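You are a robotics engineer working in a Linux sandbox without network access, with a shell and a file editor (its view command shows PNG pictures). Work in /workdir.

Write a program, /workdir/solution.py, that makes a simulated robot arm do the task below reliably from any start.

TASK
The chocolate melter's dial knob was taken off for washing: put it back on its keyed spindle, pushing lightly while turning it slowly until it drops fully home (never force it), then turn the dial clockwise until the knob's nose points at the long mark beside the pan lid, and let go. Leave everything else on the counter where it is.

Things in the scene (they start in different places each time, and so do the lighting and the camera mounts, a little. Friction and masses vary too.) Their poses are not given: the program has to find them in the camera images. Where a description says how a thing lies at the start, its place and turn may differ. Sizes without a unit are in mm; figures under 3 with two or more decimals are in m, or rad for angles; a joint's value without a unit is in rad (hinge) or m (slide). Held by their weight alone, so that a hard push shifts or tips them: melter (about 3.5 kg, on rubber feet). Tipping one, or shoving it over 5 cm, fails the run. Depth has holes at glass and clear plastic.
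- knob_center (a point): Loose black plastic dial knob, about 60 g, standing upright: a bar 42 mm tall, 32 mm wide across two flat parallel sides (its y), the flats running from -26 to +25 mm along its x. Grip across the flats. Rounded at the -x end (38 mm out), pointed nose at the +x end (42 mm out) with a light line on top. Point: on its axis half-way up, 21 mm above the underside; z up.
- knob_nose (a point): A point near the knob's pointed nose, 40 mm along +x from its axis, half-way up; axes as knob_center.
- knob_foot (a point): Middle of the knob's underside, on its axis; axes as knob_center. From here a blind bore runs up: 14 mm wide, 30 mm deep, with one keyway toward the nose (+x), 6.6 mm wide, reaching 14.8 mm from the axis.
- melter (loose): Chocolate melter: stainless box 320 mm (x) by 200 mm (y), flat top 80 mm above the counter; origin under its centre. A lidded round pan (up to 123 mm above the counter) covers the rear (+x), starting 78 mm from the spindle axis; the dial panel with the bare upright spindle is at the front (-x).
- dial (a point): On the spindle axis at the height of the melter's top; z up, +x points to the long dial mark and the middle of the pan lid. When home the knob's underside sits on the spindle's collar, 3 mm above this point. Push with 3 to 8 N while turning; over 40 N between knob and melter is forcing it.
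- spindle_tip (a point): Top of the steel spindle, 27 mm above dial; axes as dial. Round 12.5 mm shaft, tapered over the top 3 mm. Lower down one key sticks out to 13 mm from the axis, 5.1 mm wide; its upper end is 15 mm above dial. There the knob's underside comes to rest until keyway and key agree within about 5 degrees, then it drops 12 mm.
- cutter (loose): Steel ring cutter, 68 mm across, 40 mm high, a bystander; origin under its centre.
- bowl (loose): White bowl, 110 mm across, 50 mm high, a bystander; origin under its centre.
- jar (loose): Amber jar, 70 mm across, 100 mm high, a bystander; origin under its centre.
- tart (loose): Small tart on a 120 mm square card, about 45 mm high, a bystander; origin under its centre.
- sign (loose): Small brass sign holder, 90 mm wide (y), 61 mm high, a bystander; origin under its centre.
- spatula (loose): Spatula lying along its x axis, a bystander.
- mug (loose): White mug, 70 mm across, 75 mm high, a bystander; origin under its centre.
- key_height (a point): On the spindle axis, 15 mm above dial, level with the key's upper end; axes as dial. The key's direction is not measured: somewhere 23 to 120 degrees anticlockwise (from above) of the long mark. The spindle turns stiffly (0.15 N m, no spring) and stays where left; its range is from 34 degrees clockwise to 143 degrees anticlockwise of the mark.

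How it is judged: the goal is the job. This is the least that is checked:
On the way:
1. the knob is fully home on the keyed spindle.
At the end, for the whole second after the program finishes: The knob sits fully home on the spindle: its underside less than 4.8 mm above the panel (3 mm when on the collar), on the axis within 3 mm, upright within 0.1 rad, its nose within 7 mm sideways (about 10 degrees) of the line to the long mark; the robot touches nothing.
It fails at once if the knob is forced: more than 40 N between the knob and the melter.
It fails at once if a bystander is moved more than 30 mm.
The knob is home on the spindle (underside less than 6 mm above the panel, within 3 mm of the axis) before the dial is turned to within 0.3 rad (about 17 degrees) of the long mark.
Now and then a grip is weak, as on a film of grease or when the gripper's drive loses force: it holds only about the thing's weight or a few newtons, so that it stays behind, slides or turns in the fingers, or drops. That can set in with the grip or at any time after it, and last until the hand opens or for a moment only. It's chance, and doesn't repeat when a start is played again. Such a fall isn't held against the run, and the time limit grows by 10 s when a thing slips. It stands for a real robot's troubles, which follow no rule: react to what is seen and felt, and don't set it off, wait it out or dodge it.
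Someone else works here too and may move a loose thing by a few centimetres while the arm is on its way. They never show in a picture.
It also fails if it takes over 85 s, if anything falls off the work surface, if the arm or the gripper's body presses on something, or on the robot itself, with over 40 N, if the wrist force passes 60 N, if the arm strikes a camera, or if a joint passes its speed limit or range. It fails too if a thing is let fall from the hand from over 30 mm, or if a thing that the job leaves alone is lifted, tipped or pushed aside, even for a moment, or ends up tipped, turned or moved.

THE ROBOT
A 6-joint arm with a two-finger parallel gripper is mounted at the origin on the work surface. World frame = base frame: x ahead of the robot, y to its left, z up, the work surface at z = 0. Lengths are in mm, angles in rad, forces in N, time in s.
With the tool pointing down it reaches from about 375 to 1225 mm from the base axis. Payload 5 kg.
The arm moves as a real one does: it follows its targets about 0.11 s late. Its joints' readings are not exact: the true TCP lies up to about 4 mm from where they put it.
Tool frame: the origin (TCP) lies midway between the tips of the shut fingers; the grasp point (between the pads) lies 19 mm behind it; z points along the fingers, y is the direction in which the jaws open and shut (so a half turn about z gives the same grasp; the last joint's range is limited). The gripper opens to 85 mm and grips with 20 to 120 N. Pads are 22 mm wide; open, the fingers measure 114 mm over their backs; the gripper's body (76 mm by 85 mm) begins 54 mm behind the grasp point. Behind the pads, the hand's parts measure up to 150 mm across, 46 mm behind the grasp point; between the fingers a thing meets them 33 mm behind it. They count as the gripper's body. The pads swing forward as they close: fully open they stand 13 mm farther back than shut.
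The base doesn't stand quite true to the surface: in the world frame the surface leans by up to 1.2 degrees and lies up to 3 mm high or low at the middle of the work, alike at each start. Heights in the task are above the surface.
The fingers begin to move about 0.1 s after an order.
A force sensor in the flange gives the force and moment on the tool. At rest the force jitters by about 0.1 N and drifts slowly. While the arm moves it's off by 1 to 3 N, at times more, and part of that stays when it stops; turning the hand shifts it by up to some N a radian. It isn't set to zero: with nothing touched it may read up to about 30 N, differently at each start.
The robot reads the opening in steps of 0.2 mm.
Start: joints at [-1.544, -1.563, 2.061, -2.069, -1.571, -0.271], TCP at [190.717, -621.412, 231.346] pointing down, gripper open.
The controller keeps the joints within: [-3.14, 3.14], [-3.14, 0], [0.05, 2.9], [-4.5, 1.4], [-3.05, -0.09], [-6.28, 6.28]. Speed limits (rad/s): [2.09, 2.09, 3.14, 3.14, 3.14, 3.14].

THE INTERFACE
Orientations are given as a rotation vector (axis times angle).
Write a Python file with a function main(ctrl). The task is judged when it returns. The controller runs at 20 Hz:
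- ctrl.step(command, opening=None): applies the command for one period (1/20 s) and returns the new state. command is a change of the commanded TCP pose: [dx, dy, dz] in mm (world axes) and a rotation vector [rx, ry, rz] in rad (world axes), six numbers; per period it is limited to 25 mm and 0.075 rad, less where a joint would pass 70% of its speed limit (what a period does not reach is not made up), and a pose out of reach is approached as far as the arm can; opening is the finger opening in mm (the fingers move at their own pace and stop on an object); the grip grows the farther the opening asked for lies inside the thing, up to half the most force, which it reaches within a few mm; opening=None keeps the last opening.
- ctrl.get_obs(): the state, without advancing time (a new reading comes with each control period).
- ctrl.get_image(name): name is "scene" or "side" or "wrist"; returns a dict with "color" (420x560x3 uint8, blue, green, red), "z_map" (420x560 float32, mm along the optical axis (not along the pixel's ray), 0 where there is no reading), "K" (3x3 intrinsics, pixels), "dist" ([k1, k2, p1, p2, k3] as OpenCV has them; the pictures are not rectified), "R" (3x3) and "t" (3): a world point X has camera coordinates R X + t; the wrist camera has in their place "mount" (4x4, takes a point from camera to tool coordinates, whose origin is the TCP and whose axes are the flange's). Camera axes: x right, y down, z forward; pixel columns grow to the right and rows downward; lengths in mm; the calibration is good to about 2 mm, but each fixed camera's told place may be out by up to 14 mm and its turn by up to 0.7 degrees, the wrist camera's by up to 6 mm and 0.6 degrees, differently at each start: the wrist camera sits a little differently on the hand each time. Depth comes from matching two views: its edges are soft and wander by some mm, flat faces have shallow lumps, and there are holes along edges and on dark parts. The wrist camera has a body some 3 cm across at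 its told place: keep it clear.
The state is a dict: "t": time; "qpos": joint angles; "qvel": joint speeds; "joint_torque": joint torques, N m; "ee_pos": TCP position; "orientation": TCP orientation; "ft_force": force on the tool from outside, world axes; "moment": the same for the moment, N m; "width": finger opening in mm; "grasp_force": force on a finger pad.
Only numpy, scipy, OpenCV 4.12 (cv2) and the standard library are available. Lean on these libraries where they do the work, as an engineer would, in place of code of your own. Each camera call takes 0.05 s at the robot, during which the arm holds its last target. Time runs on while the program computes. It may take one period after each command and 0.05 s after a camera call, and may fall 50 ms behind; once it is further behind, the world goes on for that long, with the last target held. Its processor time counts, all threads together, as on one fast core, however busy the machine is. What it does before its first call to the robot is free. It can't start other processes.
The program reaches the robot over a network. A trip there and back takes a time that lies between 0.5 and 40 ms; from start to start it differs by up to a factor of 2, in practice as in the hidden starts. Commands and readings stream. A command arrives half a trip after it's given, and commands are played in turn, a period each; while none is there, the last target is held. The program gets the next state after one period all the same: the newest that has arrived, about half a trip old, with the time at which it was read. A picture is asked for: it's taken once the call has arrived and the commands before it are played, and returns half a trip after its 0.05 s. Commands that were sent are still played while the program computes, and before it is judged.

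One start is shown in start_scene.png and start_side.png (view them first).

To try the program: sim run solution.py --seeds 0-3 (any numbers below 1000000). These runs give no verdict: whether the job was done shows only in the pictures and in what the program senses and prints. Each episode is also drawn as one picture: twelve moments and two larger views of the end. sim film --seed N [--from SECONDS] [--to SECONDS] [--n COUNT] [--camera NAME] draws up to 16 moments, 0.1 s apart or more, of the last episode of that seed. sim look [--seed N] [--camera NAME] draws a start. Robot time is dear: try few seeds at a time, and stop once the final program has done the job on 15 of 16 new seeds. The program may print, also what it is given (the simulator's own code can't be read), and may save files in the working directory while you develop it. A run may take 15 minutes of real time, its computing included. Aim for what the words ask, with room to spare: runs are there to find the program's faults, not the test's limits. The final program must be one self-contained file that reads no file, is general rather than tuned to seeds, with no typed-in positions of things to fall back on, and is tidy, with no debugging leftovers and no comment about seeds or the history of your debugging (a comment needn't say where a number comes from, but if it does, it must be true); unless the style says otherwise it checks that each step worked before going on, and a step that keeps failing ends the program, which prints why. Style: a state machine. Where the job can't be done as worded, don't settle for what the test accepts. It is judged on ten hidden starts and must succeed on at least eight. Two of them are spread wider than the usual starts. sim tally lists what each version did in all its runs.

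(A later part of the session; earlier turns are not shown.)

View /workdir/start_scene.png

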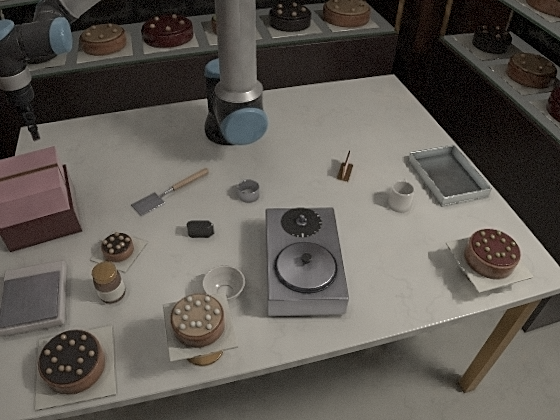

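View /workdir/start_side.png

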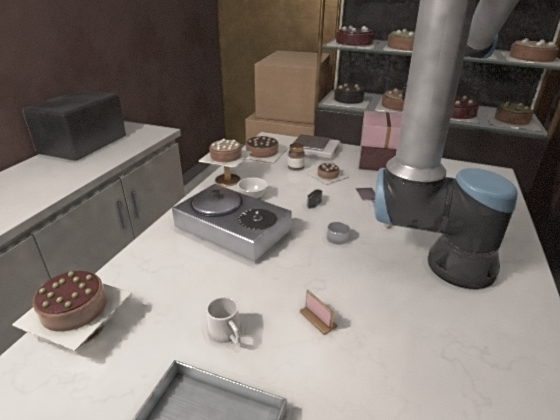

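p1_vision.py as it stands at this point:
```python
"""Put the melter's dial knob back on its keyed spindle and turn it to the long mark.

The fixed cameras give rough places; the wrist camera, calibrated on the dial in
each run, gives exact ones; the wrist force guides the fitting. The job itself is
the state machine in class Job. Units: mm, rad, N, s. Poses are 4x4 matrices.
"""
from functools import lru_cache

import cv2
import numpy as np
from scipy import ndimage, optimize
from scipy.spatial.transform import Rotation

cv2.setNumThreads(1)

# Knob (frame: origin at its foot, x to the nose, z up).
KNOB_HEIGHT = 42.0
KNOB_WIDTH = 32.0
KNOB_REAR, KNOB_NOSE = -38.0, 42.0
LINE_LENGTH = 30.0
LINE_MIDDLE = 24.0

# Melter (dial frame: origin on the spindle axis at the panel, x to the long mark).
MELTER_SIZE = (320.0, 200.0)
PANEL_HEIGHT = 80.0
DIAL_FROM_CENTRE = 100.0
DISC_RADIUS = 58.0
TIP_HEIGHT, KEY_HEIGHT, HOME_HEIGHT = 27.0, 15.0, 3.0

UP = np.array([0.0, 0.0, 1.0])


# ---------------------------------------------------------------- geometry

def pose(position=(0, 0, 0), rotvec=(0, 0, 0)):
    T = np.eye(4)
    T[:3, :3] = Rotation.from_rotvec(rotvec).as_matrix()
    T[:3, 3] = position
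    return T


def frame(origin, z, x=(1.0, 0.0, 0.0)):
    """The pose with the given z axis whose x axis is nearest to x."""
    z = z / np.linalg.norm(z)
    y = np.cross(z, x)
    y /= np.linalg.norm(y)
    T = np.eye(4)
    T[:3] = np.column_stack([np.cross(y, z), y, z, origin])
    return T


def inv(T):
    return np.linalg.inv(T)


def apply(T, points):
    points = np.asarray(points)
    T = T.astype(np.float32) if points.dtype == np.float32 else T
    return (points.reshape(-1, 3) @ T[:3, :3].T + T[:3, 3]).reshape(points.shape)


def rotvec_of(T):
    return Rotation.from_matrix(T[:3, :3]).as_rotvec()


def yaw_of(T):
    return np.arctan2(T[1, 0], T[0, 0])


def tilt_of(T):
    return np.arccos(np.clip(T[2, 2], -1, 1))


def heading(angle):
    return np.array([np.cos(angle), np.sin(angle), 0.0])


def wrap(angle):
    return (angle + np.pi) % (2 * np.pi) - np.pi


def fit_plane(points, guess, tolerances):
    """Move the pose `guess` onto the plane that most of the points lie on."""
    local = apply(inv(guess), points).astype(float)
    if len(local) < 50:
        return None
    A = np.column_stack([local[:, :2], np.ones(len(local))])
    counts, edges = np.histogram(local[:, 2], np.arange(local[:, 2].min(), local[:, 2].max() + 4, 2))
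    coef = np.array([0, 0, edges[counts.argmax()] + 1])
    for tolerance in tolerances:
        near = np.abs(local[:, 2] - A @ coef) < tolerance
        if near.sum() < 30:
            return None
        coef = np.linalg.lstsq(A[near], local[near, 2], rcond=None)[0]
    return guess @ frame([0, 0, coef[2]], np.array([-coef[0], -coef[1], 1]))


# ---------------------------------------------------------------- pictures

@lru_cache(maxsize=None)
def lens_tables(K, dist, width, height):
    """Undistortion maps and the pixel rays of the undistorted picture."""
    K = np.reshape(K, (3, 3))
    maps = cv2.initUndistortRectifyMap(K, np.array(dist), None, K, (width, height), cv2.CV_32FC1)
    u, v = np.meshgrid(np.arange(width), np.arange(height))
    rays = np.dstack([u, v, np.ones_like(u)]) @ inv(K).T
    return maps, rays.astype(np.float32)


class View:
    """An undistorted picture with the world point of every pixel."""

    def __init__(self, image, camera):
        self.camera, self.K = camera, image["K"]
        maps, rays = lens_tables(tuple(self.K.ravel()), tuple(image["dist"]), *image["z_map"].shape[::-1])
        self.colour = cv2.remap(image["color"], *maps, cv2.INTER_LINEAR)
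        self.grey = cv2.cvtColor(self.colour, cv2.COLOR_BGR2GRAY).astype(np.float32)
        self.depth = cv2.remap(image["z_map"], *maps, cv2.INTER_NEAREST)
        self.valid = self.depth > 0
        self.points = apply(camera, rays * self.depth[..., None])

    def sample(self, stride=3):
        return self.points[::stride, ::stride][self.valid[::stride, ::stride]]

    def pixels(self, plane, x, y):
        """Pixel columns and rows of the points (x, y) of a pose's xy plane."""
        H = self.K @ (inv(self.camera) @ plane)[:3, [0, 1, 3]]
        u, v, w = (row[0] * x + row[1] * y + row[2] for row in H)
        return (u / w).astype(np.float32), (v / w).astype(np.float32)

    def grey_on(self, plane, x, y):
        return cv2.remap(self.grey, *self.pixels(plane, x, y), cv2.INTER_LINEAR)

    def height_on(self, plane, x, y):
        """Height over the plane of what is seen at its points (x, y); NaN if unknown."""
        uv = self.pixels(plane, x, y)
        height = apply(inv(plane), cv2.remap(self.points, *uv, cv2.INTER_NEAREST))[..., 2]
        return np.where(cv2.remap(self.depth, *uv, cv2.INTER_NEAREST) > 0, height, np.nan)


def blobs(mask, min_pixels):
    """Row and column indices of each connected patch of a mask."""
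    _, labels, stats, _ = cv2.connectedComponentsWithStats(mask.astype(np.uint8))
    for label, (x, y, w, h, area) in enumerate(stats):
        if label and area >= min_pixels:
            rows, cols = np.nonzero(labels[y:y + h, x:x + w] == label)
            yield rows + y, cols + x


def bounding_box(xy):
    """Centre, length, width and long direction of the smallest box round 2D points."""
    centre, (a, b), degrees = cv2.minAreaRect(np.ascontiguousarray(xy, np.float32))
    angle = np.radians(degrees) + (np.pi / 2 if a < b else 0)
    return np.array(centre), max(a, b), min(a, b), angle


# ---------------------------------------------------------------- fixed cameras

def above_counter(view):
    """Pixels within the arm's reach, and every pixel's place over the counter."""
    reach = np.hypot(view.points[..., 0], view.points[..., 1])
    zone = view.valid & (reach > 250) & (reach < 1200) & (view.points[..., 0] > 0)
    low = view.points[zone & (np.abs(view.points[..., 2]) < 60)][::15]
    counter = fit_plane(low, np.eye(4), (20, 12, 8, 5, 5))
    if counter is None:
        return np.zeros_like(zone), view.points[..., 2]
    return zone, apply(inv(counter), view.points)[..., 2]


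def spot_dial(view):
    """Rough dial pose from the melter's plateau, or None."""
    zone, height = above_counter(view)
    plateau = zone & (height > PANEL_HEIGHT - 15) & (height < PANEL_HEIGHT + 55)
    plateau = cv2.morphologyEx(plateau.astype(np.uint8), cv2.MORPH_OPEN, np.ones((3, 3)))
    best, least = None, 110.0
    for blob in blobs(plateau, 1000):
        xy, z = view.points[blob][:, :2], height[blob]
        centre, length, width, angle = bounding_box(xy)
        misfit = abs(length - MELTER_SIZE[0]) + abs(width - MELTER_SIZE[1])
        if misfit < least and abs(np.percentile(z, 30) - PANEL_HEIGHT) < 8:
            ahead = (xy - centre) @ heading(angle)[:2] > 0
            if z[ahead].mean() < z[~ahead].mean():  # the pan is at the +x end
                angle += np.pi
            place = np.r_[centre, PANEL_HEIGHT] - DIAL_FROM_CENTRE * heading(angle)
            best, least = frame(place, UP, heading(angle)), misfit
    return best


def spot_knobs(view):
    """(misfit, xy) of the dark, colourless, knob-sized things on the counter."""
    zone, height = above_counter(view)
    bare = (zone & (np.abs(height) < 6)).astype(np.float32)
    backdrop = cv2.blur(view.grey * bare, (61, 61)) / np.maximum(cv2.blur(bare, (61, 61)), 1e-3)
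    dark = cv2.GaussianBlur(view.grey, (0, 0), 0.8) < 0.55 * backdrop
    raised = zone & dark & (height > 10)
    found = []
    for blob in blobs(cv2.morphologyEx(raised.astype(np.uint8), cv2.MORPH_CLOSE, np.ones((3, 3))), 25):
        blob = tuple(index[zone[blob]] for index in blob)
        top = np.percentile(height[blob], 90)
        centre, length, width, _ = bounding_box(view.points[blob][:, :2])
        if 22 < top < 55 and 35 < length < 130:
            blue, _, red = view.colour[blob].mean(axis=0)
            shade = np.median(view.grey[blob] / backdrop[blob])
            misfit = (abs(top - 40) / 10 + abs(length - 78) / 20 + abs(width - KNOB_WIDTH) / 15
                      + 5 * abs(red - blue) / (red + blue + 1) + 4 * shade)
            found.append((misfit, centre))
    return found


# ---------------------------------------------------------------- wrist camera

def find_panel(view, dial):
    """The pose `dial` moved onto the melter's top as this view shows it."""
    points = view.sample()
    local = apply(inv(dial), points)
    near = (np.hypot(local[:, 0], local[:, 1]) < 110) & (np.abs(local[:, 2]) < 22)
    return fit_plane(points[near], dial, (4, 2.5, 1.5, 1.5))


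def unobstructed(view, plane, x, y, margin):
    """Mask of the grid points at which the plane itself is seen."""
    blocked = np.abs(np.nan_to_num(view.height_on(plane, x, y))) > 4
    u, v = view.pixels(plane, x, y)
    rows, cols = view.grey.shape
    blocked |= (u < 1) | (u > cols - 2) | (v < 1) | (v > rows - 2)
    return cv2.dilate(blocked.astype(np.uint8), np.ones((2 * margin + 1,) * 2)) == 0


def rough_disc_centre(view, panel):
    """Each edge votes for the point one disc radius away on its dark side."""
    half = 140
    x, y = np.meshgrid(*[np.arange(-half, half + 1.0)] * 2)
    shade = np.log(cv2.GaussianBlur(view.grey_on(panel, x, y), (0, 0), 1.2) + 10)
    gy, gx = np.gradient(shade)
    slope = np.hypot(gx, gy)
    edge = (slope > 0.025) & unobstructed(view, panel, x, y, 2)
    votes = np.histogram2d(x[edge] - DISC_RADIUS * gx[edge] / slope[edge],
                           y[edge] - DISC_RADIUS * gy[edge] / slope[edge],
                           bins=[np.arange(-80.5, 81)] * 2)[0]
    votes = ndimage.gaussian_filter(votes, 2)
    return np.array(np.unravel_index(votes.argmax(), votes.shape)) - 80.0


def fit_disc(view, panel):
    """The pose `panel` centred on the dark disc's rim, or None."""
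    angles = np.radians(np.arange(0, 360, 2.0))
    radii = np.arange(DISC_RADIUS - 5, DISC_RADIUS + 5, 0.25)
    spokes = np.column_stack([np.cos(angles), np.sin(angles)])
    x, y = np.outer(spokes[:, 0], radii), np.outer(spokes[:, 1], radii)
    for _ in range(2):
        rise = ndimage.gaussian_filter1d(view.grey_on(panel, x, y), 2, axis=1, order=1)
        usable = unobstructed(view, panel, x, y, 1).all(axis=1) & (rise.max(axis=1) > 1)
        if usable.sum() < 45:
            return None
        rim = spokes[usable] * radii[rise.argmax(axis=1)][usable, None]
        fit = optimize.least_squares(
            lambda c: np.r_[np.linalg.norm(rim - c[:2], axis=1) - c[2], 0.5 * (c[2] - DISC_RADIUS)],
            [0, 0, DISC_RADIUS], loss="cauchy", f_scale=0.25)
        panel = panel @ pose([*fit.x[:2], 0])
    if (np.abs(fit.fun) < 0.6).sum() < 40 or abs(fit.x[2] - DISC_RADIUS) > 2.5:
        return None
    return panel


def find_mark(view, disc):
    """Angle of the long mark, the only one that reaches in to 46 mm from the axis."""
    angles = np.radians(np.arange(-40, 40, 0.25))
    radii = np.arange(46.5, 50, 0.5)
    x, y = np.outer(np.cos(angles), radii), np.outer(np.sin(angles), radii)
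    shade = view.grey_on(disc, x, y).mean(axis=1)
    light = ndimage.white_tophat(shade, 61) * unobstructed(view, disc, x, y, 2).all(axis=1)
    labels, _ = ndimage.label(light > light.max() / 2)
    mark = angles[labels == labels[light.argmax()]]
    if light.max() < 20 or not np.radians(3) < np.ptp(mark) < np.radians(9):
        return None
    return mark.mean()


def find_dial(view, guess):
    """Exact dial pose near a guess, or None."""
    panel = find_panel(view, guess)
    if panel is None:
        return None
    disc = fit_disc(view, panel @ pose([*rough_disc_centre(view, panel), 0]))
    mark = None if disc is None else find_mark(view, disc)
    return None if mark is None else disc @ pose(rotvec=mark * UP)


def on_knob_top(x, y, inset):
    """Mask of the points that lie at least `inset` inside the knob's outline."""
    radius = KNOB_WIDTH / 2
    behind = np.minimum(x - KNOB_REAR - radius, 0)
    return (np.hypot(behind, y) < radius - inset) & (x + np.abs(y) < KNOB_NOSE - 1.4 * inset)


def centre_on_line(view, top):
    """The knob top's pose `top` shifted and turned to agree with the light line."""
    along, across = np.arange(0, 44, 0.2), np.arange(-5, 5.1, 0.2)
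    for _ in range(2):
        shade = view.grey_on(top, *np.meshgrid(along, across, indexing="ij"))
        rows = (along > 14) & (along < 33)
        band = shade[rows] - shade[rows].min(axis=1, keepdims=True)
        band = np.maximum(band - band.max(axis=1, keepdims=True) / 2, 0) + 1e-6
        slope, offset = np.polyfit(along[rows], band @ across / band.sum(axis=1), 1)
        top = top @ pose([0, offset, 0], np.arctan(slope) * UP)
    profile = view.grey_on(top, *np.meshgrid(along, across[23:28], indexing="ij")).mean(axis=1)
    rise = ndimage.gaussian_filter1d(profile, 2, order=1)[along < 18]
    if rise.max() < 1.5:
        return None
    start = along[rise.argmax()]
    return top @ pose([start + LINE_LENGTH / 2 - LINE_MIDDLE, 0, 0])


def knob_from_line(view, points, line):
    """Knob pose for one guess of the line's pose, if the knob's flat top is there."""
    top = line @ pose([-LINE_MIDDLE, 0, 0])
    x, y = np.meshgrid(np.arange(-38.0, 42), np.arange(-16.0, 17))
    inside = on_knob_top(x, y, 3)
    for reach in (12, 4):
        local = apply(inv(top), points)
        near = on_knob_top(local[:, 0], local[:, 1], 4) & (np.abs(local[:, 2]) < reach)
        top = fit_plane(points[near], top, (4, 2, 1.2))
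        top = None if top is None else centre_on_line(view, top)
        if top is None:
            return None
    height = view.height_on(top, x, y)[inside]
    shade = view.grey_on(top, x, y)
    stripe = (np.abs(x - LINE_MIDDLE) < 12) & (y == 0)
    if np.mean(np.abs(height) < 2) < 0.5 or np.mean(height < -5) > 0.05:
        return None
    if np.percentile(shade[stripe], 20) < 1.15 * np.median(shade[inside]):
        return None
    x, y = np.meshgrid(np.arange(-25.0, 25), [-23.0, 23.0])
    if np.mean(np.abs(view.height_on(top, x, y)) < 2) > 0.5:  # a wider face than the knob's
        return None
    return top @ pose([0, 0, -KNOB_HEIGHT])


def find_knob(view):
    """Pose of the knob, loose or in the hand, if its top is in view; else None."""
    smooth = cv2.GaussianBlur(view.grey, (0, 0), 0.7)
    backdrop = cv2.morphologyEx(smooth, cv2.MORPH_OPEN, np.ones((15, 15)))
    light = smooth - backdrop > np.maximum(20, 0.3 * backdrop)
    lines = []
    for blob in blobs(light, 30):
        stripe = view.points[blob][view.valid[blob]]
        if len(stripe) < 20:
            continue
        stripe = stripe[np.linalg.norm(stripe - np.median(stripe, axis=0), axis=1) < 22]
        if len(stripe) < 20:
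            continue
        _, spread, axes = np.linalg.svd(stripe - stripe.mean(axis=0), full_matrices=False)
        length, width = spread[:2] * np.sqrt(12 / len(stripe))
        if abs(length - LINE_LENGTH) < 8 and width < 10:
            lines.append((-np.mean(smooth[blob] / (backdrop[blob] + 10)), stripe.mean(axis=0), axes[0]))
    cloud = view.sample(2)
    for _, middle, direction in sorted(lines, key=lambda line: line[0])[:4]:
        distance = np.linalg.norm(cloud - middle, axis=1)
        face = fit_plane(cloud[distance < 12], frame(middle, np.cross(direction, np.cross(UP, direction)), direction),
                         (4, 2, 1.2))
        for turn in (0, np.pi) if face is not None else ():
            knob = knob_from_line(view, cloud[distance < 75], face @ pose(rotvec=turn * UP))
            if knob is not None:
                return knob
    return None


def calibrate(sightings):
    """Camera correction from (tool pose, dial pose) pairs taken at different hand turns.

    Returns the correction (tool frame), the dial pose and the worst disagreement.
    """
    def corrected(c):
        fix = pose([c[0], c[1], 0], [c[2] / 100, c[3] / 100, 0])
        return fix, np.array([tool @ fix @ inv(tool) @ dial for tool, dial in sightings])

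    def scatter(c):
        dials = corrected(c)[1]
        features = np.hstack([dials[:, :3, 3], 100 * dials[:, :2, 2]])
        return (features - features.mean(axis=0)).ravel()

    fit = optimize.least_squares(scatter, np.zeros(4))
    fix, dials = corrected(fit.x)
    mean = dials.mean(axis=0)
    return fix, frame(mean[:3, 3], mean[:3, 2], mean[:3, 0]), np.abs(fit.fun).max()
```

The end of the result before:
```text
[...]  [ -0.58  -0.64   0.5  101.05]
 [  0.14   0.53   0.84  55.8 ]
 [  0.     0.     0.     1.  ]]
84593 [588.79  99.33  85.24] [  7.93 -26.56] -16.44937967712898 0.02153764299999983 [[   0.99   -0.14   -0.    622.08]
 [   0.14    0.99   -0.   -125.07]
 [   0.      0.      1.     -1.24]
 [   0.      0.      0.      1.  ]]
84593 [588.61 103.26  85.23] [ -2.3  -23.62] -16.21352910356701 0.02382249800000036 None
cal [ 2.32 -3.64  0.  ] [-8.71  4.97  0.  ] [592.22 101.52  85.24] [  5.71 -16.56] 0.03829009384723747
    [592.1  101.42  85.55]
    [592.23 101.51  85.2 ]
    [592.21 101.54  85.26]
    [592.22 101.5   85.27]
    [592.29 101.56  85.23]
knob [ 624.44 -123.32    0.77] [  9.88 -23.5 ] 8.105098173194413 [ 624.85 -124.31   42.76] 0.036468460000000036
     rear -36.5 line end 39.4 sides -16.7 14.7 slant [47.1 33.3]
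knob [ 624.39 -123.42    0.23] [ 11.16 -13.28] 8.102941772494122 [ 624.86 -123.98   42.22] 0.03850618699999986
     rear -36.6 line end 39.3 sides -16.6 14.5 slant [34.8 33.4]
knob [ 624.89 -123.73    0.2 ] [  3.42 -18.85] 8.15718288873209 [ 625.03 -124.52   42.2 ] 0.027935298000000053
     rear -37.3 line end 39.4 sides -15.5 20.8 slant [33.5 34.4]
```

```bash
cd /workdir; python3 - <<'E'
s=open('p1_vision.py').read()
s=s.replace("LINE_MIDDLE = 24.0","LINE_MIDDLE = 23.2")
s=s.replace('''    rise = ndimage.gaussian_filter1d(profile, 2, order=1)[along < 18]
    if rise.max() < 1.5:
        return None
    start = along[rise.argmax()]
    return top @ pose([start + LINE_LENGTH / 2 - LINE_MIDDLE, 0, 0])
''','''    rise = ndimage.gaussian_filter1d(profile, 2, order=1)
    start = along[np.argmax(rise * (along < 18))]
    end = along[np.argmin(rise * (along > 28))]
    if abs(end - start - LINE_LENGTH) > 2:  # the far end merges with a light background
        end = start + LINE_LENGTH
    return top @ pose([(start + end) / 2 - LINE_MIDDLE, 0, 0])
''')
s=s.replace('''        top = None if top is None else centre_on_line(view, top)
        if top is None:
            return None
''','''        if top is None:
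            return None
        top = centre_on_line(view, top)
''')
a=s.index("    x, y = np.meshgrid(np.arange(-38.0, 42)");b=s.index("    for reach in (12, 4)")
s=s[:a]+s[b:]
a=s.index("    height = view.height_on(top, x, y)[inside]");b=s.index("def find_knob")
s=s[:a]+'''    x, y = np.meshgrid(np.arange(-48.0, 53), np.arange(-26.0, 27))
    inside = on_knob_top(x, y, 3)
    around = on_knob_top(x, y, -10) & ~on_knob_top(x, y, -5)
    stripe = (np.abs(x - LINE_MIDDLE) < 12) & (y == 0)
    height, shade = view.height_on(top, x, y), view.grey_on(top, x, y)
    flat = np.mean(np.abs(height[inside]) < 1.5) > 0.5 and np.mean(height[inside] < -5) < 0.05
    raised = np.mean(height[around] < -10) > 0.35 and np.mean(np.abs(height[around]) < 2) < 0.2
    marked = np.percentile(shade[stripe], 20) > 1.2 * np.median(shade[inside])
    return top @ pose([0, 0, -KNOB_HEIGHT]) if flat and raised and marked else None


'''+s[b:]
open('p1_vision.py','w').write(s)
E
OPENBLAS_NUM_THREADS=1 python3 t1.py | tail -n +13 | grep -v '^    \['
cat > p2_job.py <<'E'


# ---------------------------------------------------------------- the arm

PERIOD = 0.05
HAND_DOWN = pose(rotvec=[np.pi, 0, 0])


class Arm:
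    """Keeps the commanded tool pose and offers moves, grips and pictures."""

    def __init__(self, ctrl):
        self.ctrl = ctrl
        self.state = ctrl.get_obs()
        self.target = self.tool
        self.camera_fix = np.eye(4)

    @property
    def tool(self):
        return pose(self.state["ee_pos"], self.state["orientation"])

    @property
    def force(self):
        return np.asarray(self.state["ft_force"])

    def step(self, target, opening=None):
        change = np.r_[target[:3, 3] - self.target[:3, 3], rotvec_of(target @ inv(self.target))]
        self.state = self.ctrl.step(change, opening)
        self.target = target

    def hold(self, periods, opening=None):
        """Stand still; returns the mean force."""
        forces = []
        for _ in range(periods):
            self.step(self.target, opening)
            forces.append(self.force)
        return np.mean(forces, axis=0)

    def settle(self):
        for _ in range(12):
            self.hold(1)
            lag = inv(self.target) @ self.tool
            if np.linalg.norm(lag[:3, 3]) < 0.15 and np.linalg.norm(rotvec_of(lag)) < 0.001:
                return
        if np.linalg.norm(lag[:3, 3]) > 3:  # the controller cut a command short
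            self.target = self.tool

    def move(self, goal, speed=250.0, turn_rate=1.3, unwind=False, stop=None):
        """Straight, smooth move. Returns False if stop() ended it early."""
        start = self.target
        shift = goal[:3, 3] - start[:3, 3]
        turn = wrap(yaw_of(goal) - yaw_of(start))
        last_joint = self.state["qpos"][5] - turn
        if unwind and abs(last_joint) > 3.8:
            turn += np.sign(last_joint) * 2 * np.pi
        lean = rotvec_of(inv(pose(rotvec=turn * UP) @ start) @ goal)
        distance = np.linalg.norm(shift)
        duration = 1.5 * max(distance / speed, (abs(turn) + np.linalg.norm(lean)) / turn_rate)
        duration = max(duration, np.sqrt(distance / 200), PERIOD)
        for s in np.linspace(0, 1, int(np.ceil(duration / PERIOD)) + 1)[1:]:
            s = s * s * (3 - 2 * s)
            target = pose(rotvec=s * turn * UP) @ start @ pose(rotvec=s * lean)
            target[:3, 3] = start[:3, 3] + s * shift
            self.step(target)
            if stop and stop():
                return False
        self.settle()
        return True

    def rise_to(self, z, **options):
        if self.target[2, 3] >= z - 1:
            return True
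        return self.move(pose((z - self.target[2, 3]) * UP) @ self.target, **options)

    def set_fingers(self, opening):
        """Order an opening and wait until the fingers have stopped."""
        self.hold(5, opening)
        for _ in range(25):
            width = self.state["width"]
            self.hold(2)
            if abs(self.state["width"] - width) < 0.3:
                return

    def look(self):
        image = self.ctrl.get_image("wrist")
        self.state = self.ctrl.get_obs()
        return View(image, self.tool @ self.camera_fix @ image["mount"])

    def look_from(self, name):
        image = self.ctrl.get_image(name)
        return View(image, inv(pose(image["t"], Rotation.from_matrix(image["R"]).as_rotvec())))


# ---------------------------------------------------------------- the job

TRAVEL_Z = 230.0
GRIP_HEIGHT = 13.0          # TCP above the knob's underside
OPEN, SHUT = 58.0, 20.0
HOVER_HEIGHT = TIP_HEIGHT + 12
CARRY_HEIGHT = 55.0         # knob's underside above the panel; clears the pan
PUSH = 5.0
SWEEP_FROM, SWEEP_BACK, SWEEP_TO = np.radians([14.0, 21.0, 128.0])
SWEEP_RATE = np.radians(13.0)
DIAL_RATE = np.radians(35.0)
MAX_FAILURES = 4


class Abort(Exception):
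    """The job cannot be finished."""


class Job:
    """Each state is a method that does one step, checks it and returns the next state."""

    def __init__(self, ctrl):
        self.arm = Arm(ctrl)
        self.dial = None        # dial pose in the world
        self.knob = None        # knob pose in the world when last seen
        self.held = None        # knob pose in the tool frame
        self.pick_place = None
        self.force_offset = np.zeros(3)
        self.turning_offset = np.zeros(3)
        self.failures = {}
        self.state = self.survey

    def run(self):
        while self.state is not None:
            self.say(self.state.__name__)
            self.state = self.state()

    def say(self, text):
        print(f"{self.arm.state['t']:5.1f} s  {text}")

    def failed(self, why, then):
        """Count a failure of the current state and go on with `then`, or give up."""
        name = self.state.__name__
        self.failures[name] = self.failures.get(name, 0) + 1
        self.say(f"  {why}")
        if self.failures[name] >= MAX_FAILURES:
            raise Abort(f"{name} keeps failing: {why}")
        return then

    # ----- helpers

    def travel(self, goal):
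        self.arm.rise_to(min(goal[2, 3], TRAVEL_Z))
        self.arm.move(goal, speed=450, unwind=True)

    def tool_for(self, xy, height, angle):
        """Tool pose that puts the held knob at a place in the dial frame."""
        return self.dial @ pose([*xy, height], angle * UP) @ inv(self.held)

    def knob_on_dial(self, tool):
        """Place (xy, height, angle) of the held knob in the dial frame."""
        knob = inv(self.dial) @ tool @ self.held
        return knob[:2, 3], knob[2, 3], yaw_of(knob)

    def on_spindle(self):
        knob = inv(self.dial) @ self.knob
        return np.hypot(*knob[:2, 3]) < 4 and knob[2, 3] < TIP_HEIGHT - 3 and tilt_of(knob) < 0.2

    def is_home(self):
        return self.on_spindle() and (inv(self.dial) @ self.knob)[2, 3] < HOME_HEIGHT + 1.3

    def observe(self):
        """Update the knob and the dial from one wrist picture; says which were seen."""
        view = self.arm.look()
        knob, dial = find_knob(view), find_dial(view, self.dial)
        if knob is not None:
            # A knob that stands nearly upright is better known to do so than the depth can tell.
            if tilt_of(inv(self.dial) @ knob) < 0.04:
                top = apply(knob, [10, 0, KNOB_HEIGHT])
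                knob = frame(top, self.dial[:3, 2], knob[:3, 0]) @ pose([-10, 0, -KNOB_HEIGHT])
            self.knob = knob
        if dial is not None:
            self.dial = frame(dial[:3, 3], self.dial[:3, 2], dial[:3, 0])
        return knob is not None, dial is not None

    def gripping(self):
        return abs(self.arm.state["width"] - KNOB_WIDTH) < 2.5

    def slipped(self):
        """Compare the knob just seen with where it was in the hand, and take on its new place."""
        held = inv(self.arm.tool) @ self.knob
        change = inv(self.held) @ held
        self.held = held
        self.say(f"  DBG held {held[:3,3].round(2)} change {change[:3,3].round(2)} {np.degrees(rotvec_of(change)).round(1)} ondial {(inv(self.dial)@self.knob)[:3,3].round(2)} {np.degrees(yaw_of(inv(self.dial)@self.knob)):.1f}")
        return np.linalg.norm(change[:3, 3]) > 2.5 or np.linalg.norm(rotvec_of(change)) > 0.06

    def tare(self):
        self.force_offset = self.arm.hold(4) - self.arm.tool[:3, :3] @ self.turning_offset

    def contact(self):
        """Force on the hand since the last tare, in the dial's axes."""
        force = self.arm.force - self.force_offset - self.arm.tool[:3, :3] @ self.turning_offset
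        return self.dial[:3, :3].T @ force

    def press(self, turn_rate, sink_rate, push=PUSH):
        """One period of pushing lightly, turning, and giving way sideways."""
        xy, height, angle = self.knob_on_dial(self.arm.target)
        force = self.contact()
        side = np.linalg.norm(force[:2])
        if side > 3:
            xy = xy + PERIOD * force[:2] / side * min(0.3 * (side - 3), 3)
        error = force[2] - push
        rate = np.interp(error, [-push + 0.8, -push + 2, 0, 5, 15], [-sink_rate, -0.5, 0, 1.0, 6])
        self.arm.step(self.tool_for(xy, height + PERIOD * rate, angle + PERIOD * turn_rate))
        return force

    # ----- states

    def survey(self):
        """Find the melter with the fixed cameras."""
        for name in ("scene", "side"):
            self.dial = spot_dial(self.arm.look_from(name))
            if self.dial is not None:
                return self.calibrate_on_dial
        return self.failed("the melter is not in view", self.survey)

    def calibrate_on_dial(self):
        """See the dial at three turns of the hand: gives the dial, the camera's and the sensor's offsets."""
        arm = self.arm
        arm.camera_fix = np.eye(4)
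        arm.rise_to(TRAVEL_Z)
        self.travel(pose(10 * UP) @ self.dial @ pose([0, 0, 130]) @ HAND_DOWN)
        centre = find_dial(arm.look(), self.dial)
        if centre is None:
            return self.failed("the dial is not where the melter was seen", self.survey)
        sightings, forces = [], []
        for angle in (0.0, 1.05, 2.1):
            arm.move(frame(centre[:3, 3], UP, centre[:3, 0]) @ pose([0, 0, 70], angle * UP) @ HAND_DOWN)
            forces.append(arm.hold(2))
            dial = find_dial(arm.look(), centre)
            if dial is None:
                return self.failed("lost sight of the dial", self.survey)
            sightings.append((arm.tool, dial))
        arm.camera_fix, self.dial, disagreement = calibrate(sightings)
        self.say(f"  DBG cal {arm.camera_fix[:3,3].round(2)} {disagreement:.2f} {self.dial[:3,3].round(1)} {self.dial[:2,2].round(4)}")
        if disagreement > 0.6:
            return self.failed("the views of the dial disagree", self.calibrate_on_dial)
        # Part of the force sensor's offset turns with the hand.
        A = np.vstack([np.hstack([np.eye(2), tool[:2, :2]]) for tool, _ in sightings])
        self.turning_offset[:2] = np.linalg.lstsq(A, np.array(forces)[:, :2].ravel(), rcond=None)[0][2:]
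        return self.seek_knob

    def seek_knob(self):
        """Visit the likeliest dark things until the wrist camera recognises the knob."""
        arm = self.arm
        spots = sorted((spot for name in ("scene", "side") for spot in spot_knobs(arm.look_from(name))),
                       key=lambda spot: spot[0])
        places = [xy for _, xy in spots if 350 < np.hypot(*xy) < 1000]
        visited = []
        for xy in places:
            if len(visited) < 3 and all(np.linalg.norm(xy - other) > 90 for other in visited):
                visited.append(xy)
                self.travel(frame([*xy, TRAVEL_Z - 30], UP, heading(yaw_of(self.dial) + 0.8)) @ HAND_DOWN)
                if self.observe()[0]:
                    return self.approach
        return self.failed("the knob is not to be seen", self.seek_knob)

    def grip_pose(self, above=0.0):
        return self.knob @ pose([0, 0, GRIP_HEIGHT + above]) @ HAND_DOWN

    def approach(self):
        """Bring the open fingers just over the knob and see that it is still there."""
        arm = self.arm
        arm.hold(1, OPEN)
        if tilt_of(self.knob) > 0.6:
            raise Abort("the knob has fallen over")
        goal = self.grip_pose(45)
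        if np.linalg.norm((inv(arm.target) @ goal)[:2, 3]) > 15 or abs(wrap(yaw_of(goal) - yaw_of(arm.target))) > 0.3:
            over = self.grip_pose(45)
            over[2, 3] = max(over[2, 3], self.dial[2, 3] + 60)
            self.travel(over)
        arm.move(goal, speed=200)
        if not self.observe()[0]:
            arm.rise_to(TRAVEL_Z - 30)
            return self.failed("the knob has gone", self.approach if self.observe()[0] else self.seek_knob)
        if np.linalg.norm(self.grip_pose(45)[:3, 3] - goal[:3, 3]) > 5:
            return self.failed("the knob has moved", self.approach)
        return self.grasp

    def grasp(self):
        """Grip the knob across its flats, on its axis."""
        arm = self.arm
        self.tare()
        arm.move(self.grip_pose(40))
        if not arm.move(self.grip_pose(), speed=60, stop=lambda: self.contact()[2] > 8):
            arm.move(self.grip_pose(45))
            return self.failed("the fingers met something", self.approach)
        self.tare()
        arm.set_fingers(SHUT)
        if not (self.gripping() and self.observe()[0]):
            return self.failed("the knob is not between the fingers", self.let_go)
        self.held = inv(arm.tool) @ self.knob
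        self.say(f"  DBG held {self.held[:3,3].round(2)} {np.degrees(rotvec_of(self.held@HAND_DOWN)).round(1)} w {arm.state['width']:.1f} {self.contact().round(1)}")
        if self.on_spindle():
            return self.turn if self.is_home() else self.seat
        self.pick_place = self.knob
        return self.lift

    def lift(self):
        """Raise the knob a little and see that it has come along."""
        self.arm.move(pose(15 * UP) @ self.arm.target, speed=100)
        if not (self.gripping() and self.observe()[0]):
            return self.failed("the knob stayed behind", self.let_go)
        if self.slipped():
            return self.failed("the knob slipped on lifting", self.set_down)
        return self.carry

    def carry(self):
        """Take the knob over the spindle."""
        arm = self.arm
        goal = self.tool_for((0, 0), CARRY_HEIGHT, SWEEP_FROM)
        dropped = lambda: not self.gripping()
        if arm.rise_to(goal[2, 3], stop=dropped) and arm.move(goal, speed=300, unwind=True, stop=dropped):
            return self.align
        return self.failed("the knob fell", self.let_go)

    def align(self):
        """See the knob and the dial in one picture and put the bore over the spindle."""
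        for _ in range(4):
            knob_seen, dial_seen = self.observe()
            if not (knob_seen and self.gripping()):
                return self.failed("the knob is not in the hand", self.let_go)
            if self.slipped():
                return self.failed("the knob has slipped in the fingers", self.set_down)
            if not dial_seen:
                self.arm.move(self.tool_for((-45, 0), CARRY_HEIGHT + 30, 0))
                continue
            xy, height, _ = self.knob_on_dial(self.arm.tool)
            if np.hypot(*xy) < 1.5 and height < HOVER_HEIGHT + 2:
                return self.mount
            self.arm.move(self.tool_for((0, 0), HOVER_HEIGHT if np.hypot(*xy) < 10 else CARRY_HEIGHT, SWEEP_FROM))
        return self.failed("cannot line the knob up with the spindle", self.align)

    def mount(self):
        """Lower the bore over the spindle until the knob rests on the key."""
        arm = self.arm
        arm.move(self.tool_for((0, 0), TIP_HEIGHT + 3, SWEEP_FROM))
        self.tare()
        resting = 0
        for _ in range(200):
            height = self.knob_on_dial(arm.target)[1]
            force = self.press(0, 6 if height > KEY_HEIGHT + 2 else 2)
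            resting = resting + 1 if force[2] > 3 else 0
            if resting >= (5 if height < KEY_HEIGHT + 3 else 20) or height < KEY_HEIGHT - 4:
                break
        self.say(f"  DBG rest {self.knob_on_dial(arm.tool)} {force.round(1)}")
        if not (self.observe()[0] and self.gripping()):
            return self.failed("the knob is not in the hand", self.let_go)
        slipped = self.slipped()
        if self.on_spindle():
            return self.failed("the knob slid in the fingers", self.let_go) if slipped else self.seat
        arm.move(pose((CARRY_HEIGHT - self.knob_on_dial(arm.target)[1]) * UP) @ arm.target)
        return self.failed("the bore missed the spindle", self.align)

    def seat(self):
        """Push lightly and turn slowly until the keyway meets the key, then follow the knob home."""
        arm = self.arm
        _, rest, _ = self.knob_on_dial(arm.tool)
        rest = max(rest, KEY_HEIGHT - 1)
        def sunk():
            return self.knob_on_dial(arm.tool)[1] < rest - 1.5
        for end, rate in ((SWEEP_TO, SWEEP_RATE), (SWEEP_BACK, -0.7 * SWEEP_RATE)):
            for _ in range(400):
                if sunk() or not self.gripping() or (end - self.knob_on_dial(arm.target)[2]) * rate <= 0:
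                    break
                self.press(rate if 2 < self.contact()[2] < 12 else rate / 4, 3)
        if not sunk():
            return self.failed("the knob did not drop", self.let_go)
        resting = 0
        for _ in range(160):
            height = self.knob_on_dial(arm.target)[1]
            force = self.press(0, 6 if height > HOME_HEIGHT + 2 else 2)
            resting = resting + 1 if force[2] > 3 else 0
            if resting >= (5 if height < HOME_HEIGHT + 1 else 30) or height < HOME_HEIGHT - 3:
                break
        self.say(f"  DBG rest {self.knob_on_dial(arm.tool)} {force.round(1)}")
        if not self.observe()[0] or self.slipped():
            return self.failed("the knob slid in the fingers", self.let_go)
        if not self.is_home():
            return self.failed("the knob stuck short of home", self.let_go)
        return self.turn

    def turn(self):
        """Turn the seated knob until its nose points at the long mark."""
        arm = self.arm
        rate = 0.0
        for _ in range(200):
            angle = self.knob_on_dial(arm.target)[2]
            if abs(angle) < 0.002 or not self.gripping():
                break
            rate = min(rate + 0.1, DIAL_RATE, 3 * abs(angle) + 0.03)
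            self.press(-np.sign(angle) * rate, 1, push=4)
        arm.hold(4)
        if not (self.gripping() and self.observe()[0]) or self.slipped():
            return self.failed("the knob turned in the fingers", self.let_go)
        if abs(yaw_of(inv(self.dial) @ self.knob)) > np.radians(2):
            return self.failed("the nose is not on the mark yet", self.turn)
        return self.let_go

    def set_down(self):
        """Stand the knob back where it was picked up, for a fresh grip."""
        arm = self.arm
        goal = self.pick_place @ inv(self.held)
        over = goal.copy()
        over[2, 3] = max(arm.target[2, 3], goal[2, 3] + 8)
        arm.move(over, speed=300)
        self.tare()
        touched = lambda: self.contact()[2] > 5
        if arm.move(pose(8 * UP) @ goal, speed=120, stop=touched):
            arm.move(goal, speed=15, stop=touched)
        return self.let_go

    def let_go(self):
        """Open the hand and back off upwards."""
        self.arm.set_fingers(OPEN)
        self.arm.move(pose(45 * UP) @ self.arm.target, speed=150)
        return self.inspect

    def inspect(self):
        """With the hand clear, see where the knob is: done, or to be gripped again."""
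        if not self.observe()[0]:
            self.arm.rise_to(TRAVEL_Z + 30)
            if not self.observe()[0]:
                return self.failed("the knob is not under the hand", self.seek_knob)
        knob = inv(self.dial) @ self.knob
        if self.is_home() and abs(yaw_of(knob)) < np.radians(4):
            self.say(f"  done: underside {knob[2, 3]:.1f} mm above the panel, {np.hypot(*knob[:2, 3]):.1f} mm off "
                     f"the axis, nose {np.degrees(yaw_of(knob)):.1f} degrees from the mark")
            return None
        return self.failed("the knob needs another grip", self.approach)


def main(ctrl):
    job = Job(ctrl)
    try:
        job.run()
    except Abort as reason:
        job.say(f"giving up: {reason}")
E
cat > harness.txt <<'E'


_main = main
def main(ctrl):
    import pickle
    class Rec:
        def __init__(s): s.log=[]; s.ims=[]
        def step(s,c,o=None):
            st=ctrl.step(c,o); j=s.job
            try: ex=(j.state.__name__,j.contact(),j.knob_on_dial(pose(st['ee_pos'],st['orientation'])),j.knob_on_dial(j.arm.target))
            except Exception: ex=(j.state.__name__,)
            s.log.append((st,ex)); return st
        def get_obs(s): return ctrl.get_obs()
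        def get_image(s,n):
            im=ctrl.get_image(n); j=s.job
            s.ims.append(dict(im,name=n,obs=ctrl.get_obs(),fix=j.arm.camera_fix,dial=j.dial,state=j.state.__name__)); return im
    r=Rec(); job=r.job=Job(r)
    try: job.run()
    except Abort as e: job.say(f"giving up: {e}")
    finally:
        k=int(abs(r.ims[0]['t'][0]*1000))%100000
        print('log',k); pickle.dump((r.log,r.ims),open(f'/workdir/data/r_{k}.pkl','wb'))
E
cat p1_vision.py p2_job.py > solution.py; cat solution.py harness.txt > dev.py; sim run dev.py --seeds 1
```

```text
2844 [561.23 106.32  84.33] [ 1.74 -9.53] 15.222809181043882 0.038180264999999936 None
2844 [561.13 106.78  84.11] [  2.38 -10.6 ] 15.09794984188283 0.02286786900000004 None
2844 [557.69 107.98  84.19] [  8.72 -10.13] 15.227226643963368 0.022823704999999972 None
2844 [557.54 111.51  84.24] [ 12.53 -17.16] 15.606656751093617 0.022047660999999996 None
2844 [560.26 113.07  84.14] [  7.24 -21.71] 15.974453352502952 0.02239608500000001 None
cal [1.72 2.21 0.  ] [-2.89  5.76  0.  ] [560.25 109.86  84.15] [  5.97 -15.81] 0.056377610018584434
knob [ 467.23 -301.44   -3.4 ] [ -9.47 -21.62] 88.78445305423507 [ 466.83 -302.35   38.58] 0.04404442799999986
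     rear -38.1 line end 38.5 sides -16.3 15.1 slant [33.1 32.2]
knob [ 466.71 -301.3    -3.67] [  6.03 -18.25] 89.22357137875603 [ 466.96 -302.06   38.32] 0.03584480000000001
     rear -38.3 line end 38.3 sides -16.4 14.9 slant [33.3 32. ]
knob [ 466.44 -301.71   -3.68] [ 15.08 -16.24] 88.97328913949177 [ 467.07 -302.39   38.31] 0.03420304900000004
     rear -37.3 line end 38.7 sides -15.9 15.4 slant [47.4 33.4]
87012 [583.75 135.39  78.84] [  4.98 -10.86] -14.75987647382682 0.02242801800000005 None
87012 [583.76 135.9   78.66] [  4.75 -10.03] -14.760413565342061 0.020797074000000082 None
87012 [584.86 133.93  78.69] [ 11.04 -12.8 ] -14.631274478867718 0.020382997000000014 None
87012 [583.44 132.32  78.71] [ 10.54 -21.4 ] -14.372747264861184 0.026928435000000084 None
87012 [581.62 132.72  78.66] [  3.62 -23.02] -14.127470686195506 0.02306871899999985 None
cal [-1.43 -1.87  0.  ] [-2.89  6.2   0.  ] [582.91 134.16  78.71] [  5.33 -16.64] 0.054097384024653916
knob [ 514.85 -207.51   -7.85] [ 1.13 -1.73] 3.352840455480867 [ 514.9  -207.58   34.15] 0.030930793000000012
     rear -37.8 line end 38.7 sides -15.8 15.6 slant [34.1 34.1]
knob [ 514.8  -206.87   -8.11] [  4.23 -12.07] 3.4018497648041457 [ 514.98 -207.38   33.89] 0.031939524
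     rear -37.7 line end 38.6 sides -15.8 15.6 slant [33.7 33.4]
knob [ 514.62 -207.14   -8.  ] [10.49 -7.12] 3.1220795459068102 [ 515.06 -207.44   33.99] 0.04141349000000005
     rear -37.9 line end 38.5 sides -14.9 16.1 slant [32.7 40.6]
84593 [595.75 100.1   85.52] [10.15 -7.31] -16.71688092767043 0.02276481699999988 None
84593 [596.23 100.8   85.17] [10.89 -7.93] -16.841407455107145 0.02264745800000001 None
84593 [592.99  97.56  85.21] [ 15.39 -17.75] -16.955395036856437 0.024358023000000006 None
84593 [588.79  99.33  85.24] [  7.93 -26.56] -16.44937967712898 0.02392040900000003 [[   0.99   -0.14   -0.    623.12]
 [   0.14    0.99   -0.01 -124.73]
 [   0.      0.01    1.     -1.25]
 [   0.      0.      0.      1.  ]]
84593 [588.61 103.26  85.23] [ -2.3  -23.62] -16.21352910356701 0.024173114999999967 None
cal [ 2.32 -3.64  0.  ] [-8.71  4.97  0.  ] [592.22 101.52  85.24] [  5.71 -16.56] 0.03829009384723747
knob [ 625.37 -123.14    0.74] [ 11.21 -24.51] 8.09068254015796 [ 625.84 -124.17   42.72] 0.041815261000000215
     rear -37.6 line end 38.4 sides -16.7 14.7 slant [46.1 32.4]
knob [ 625.39 -123.24    0.22] [ 11.01 -13.75] 8.047878242215988 [ 625.85 -123.81   42.21] 0.04179755399999996
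     rear -37.5 line end 38.3 sides -16.6 14.5 slant [33.8 32.4]
knob [ 625.86 -123.59    0.2 ] [  3.74 -17.97] 8.07742393972653 [ 626.02 -124.35   42.19] 0.03149368600000013
     rear -38.2 line end 38.4 sides -15.5 20.8 slant [32.5 33.4]
seed 1: ran (46.36 s, 0.38 s of it while the program computed)
  peaks (forces smoothed over 0.04 s; joint_speed as a share of its limit): {'wrist_N': 9.1, 'joint_speed': 0.47}
  printed:
      0.0 s  survey
      0.0 s  calibrate_on_dial
      7.4 s    DBG cal [1.73 2.2  0.  ] 0.04 [560.2 109.9  84.2] [ 0.0056 -0.0155]
      7.4 s  seek_knob
     10.0 s  approach
     11.9 s  grasp
     14.3 s    DBG held [ 0.19 -0.08 13.4 ] [0.  0.  0.1] w 31.1 [0.3 0.1 3.4]
     14.3 s  lift
     14.9 s    the knob stayed behind
     14.9 s  let_go
     16.1 s  inspect
     16.1 s    the knob needs another grip
     16.1 s  approach
     16.7 s  grasp
     19.2 s    the knob is not between the fingers
     19.2 s  let_go
     20.3 s  inspect
     20.4 s    the knob needs another grip
     20.4 s  approach
     20.8 s  grasp
     23.2 s    the knob is not between the fingers
     23.2 s  let_go
     24.4 s  inspect
     24.4 s    the knob needs another grip
     24.4 s  approach
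     24.8 s  grasp
     27.2 s    DBG held [ 0.11 -0.11 13.4 ] [0.  0.  0.2] w 31.1 [ 0.1 -0.5  3.4]
     27.2 s  lift
     27.8 s    DBG held [ 0.16 -0.06 13.37] change [ 0.05 -0.05  0.03] [-0.   0.   0.1] ondial [-202.26 -371.55  -67.64] 73.5
     27.8 s  carry
     31.2 s  align
     31.3 s    DBG held [ 0.14 -0.78 13.37] change [-0.02  0.72  0.  ] [-0. -0. -0.] ondial [-0.18  0.72 55.06] 13.7
     31.8 s    DBG held [ 0.2  -0.73 13.36] change [ 0.07 -0.05  0.01] [-0.  -0.   0.1] ondial [-3.000e-02  9.000e-02  3.906e+01] 14.1
     31.8 s  mount
     36.2 s    DBG rest (array([0.16292097, 0.05808178]), np.float64(14.651763431804218), np.float64(0.244441241411152)) [-1.   2.4  5.2]
     36.2 s    DBG held [ 0.12 -0.71 13.36] change [-0.08 -0.03  0.  ] [0.  0.  0.1] ondial [ 0.2  -0.11 14.73] 13.9
     36.2 s  seat
     42.4 s    DBG rest (array([ 0.06169103, -0.02354372]), np.float64(2.7808043441728927), np.float64(0.9411563699265503)) [-2.6  2.9  6.1]
     42.5 s    the knob slid in the fingers
     42.5 s  let_go
     43.7 s  inspect
     44.9 s    the knob is not under the hand
     44.9 s  giving up: inspect keeps failing: the knob is not under the hand
    log 2844
seed 1 drawn, picture: /workdir/pics/film_10_1.png
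1 run
```

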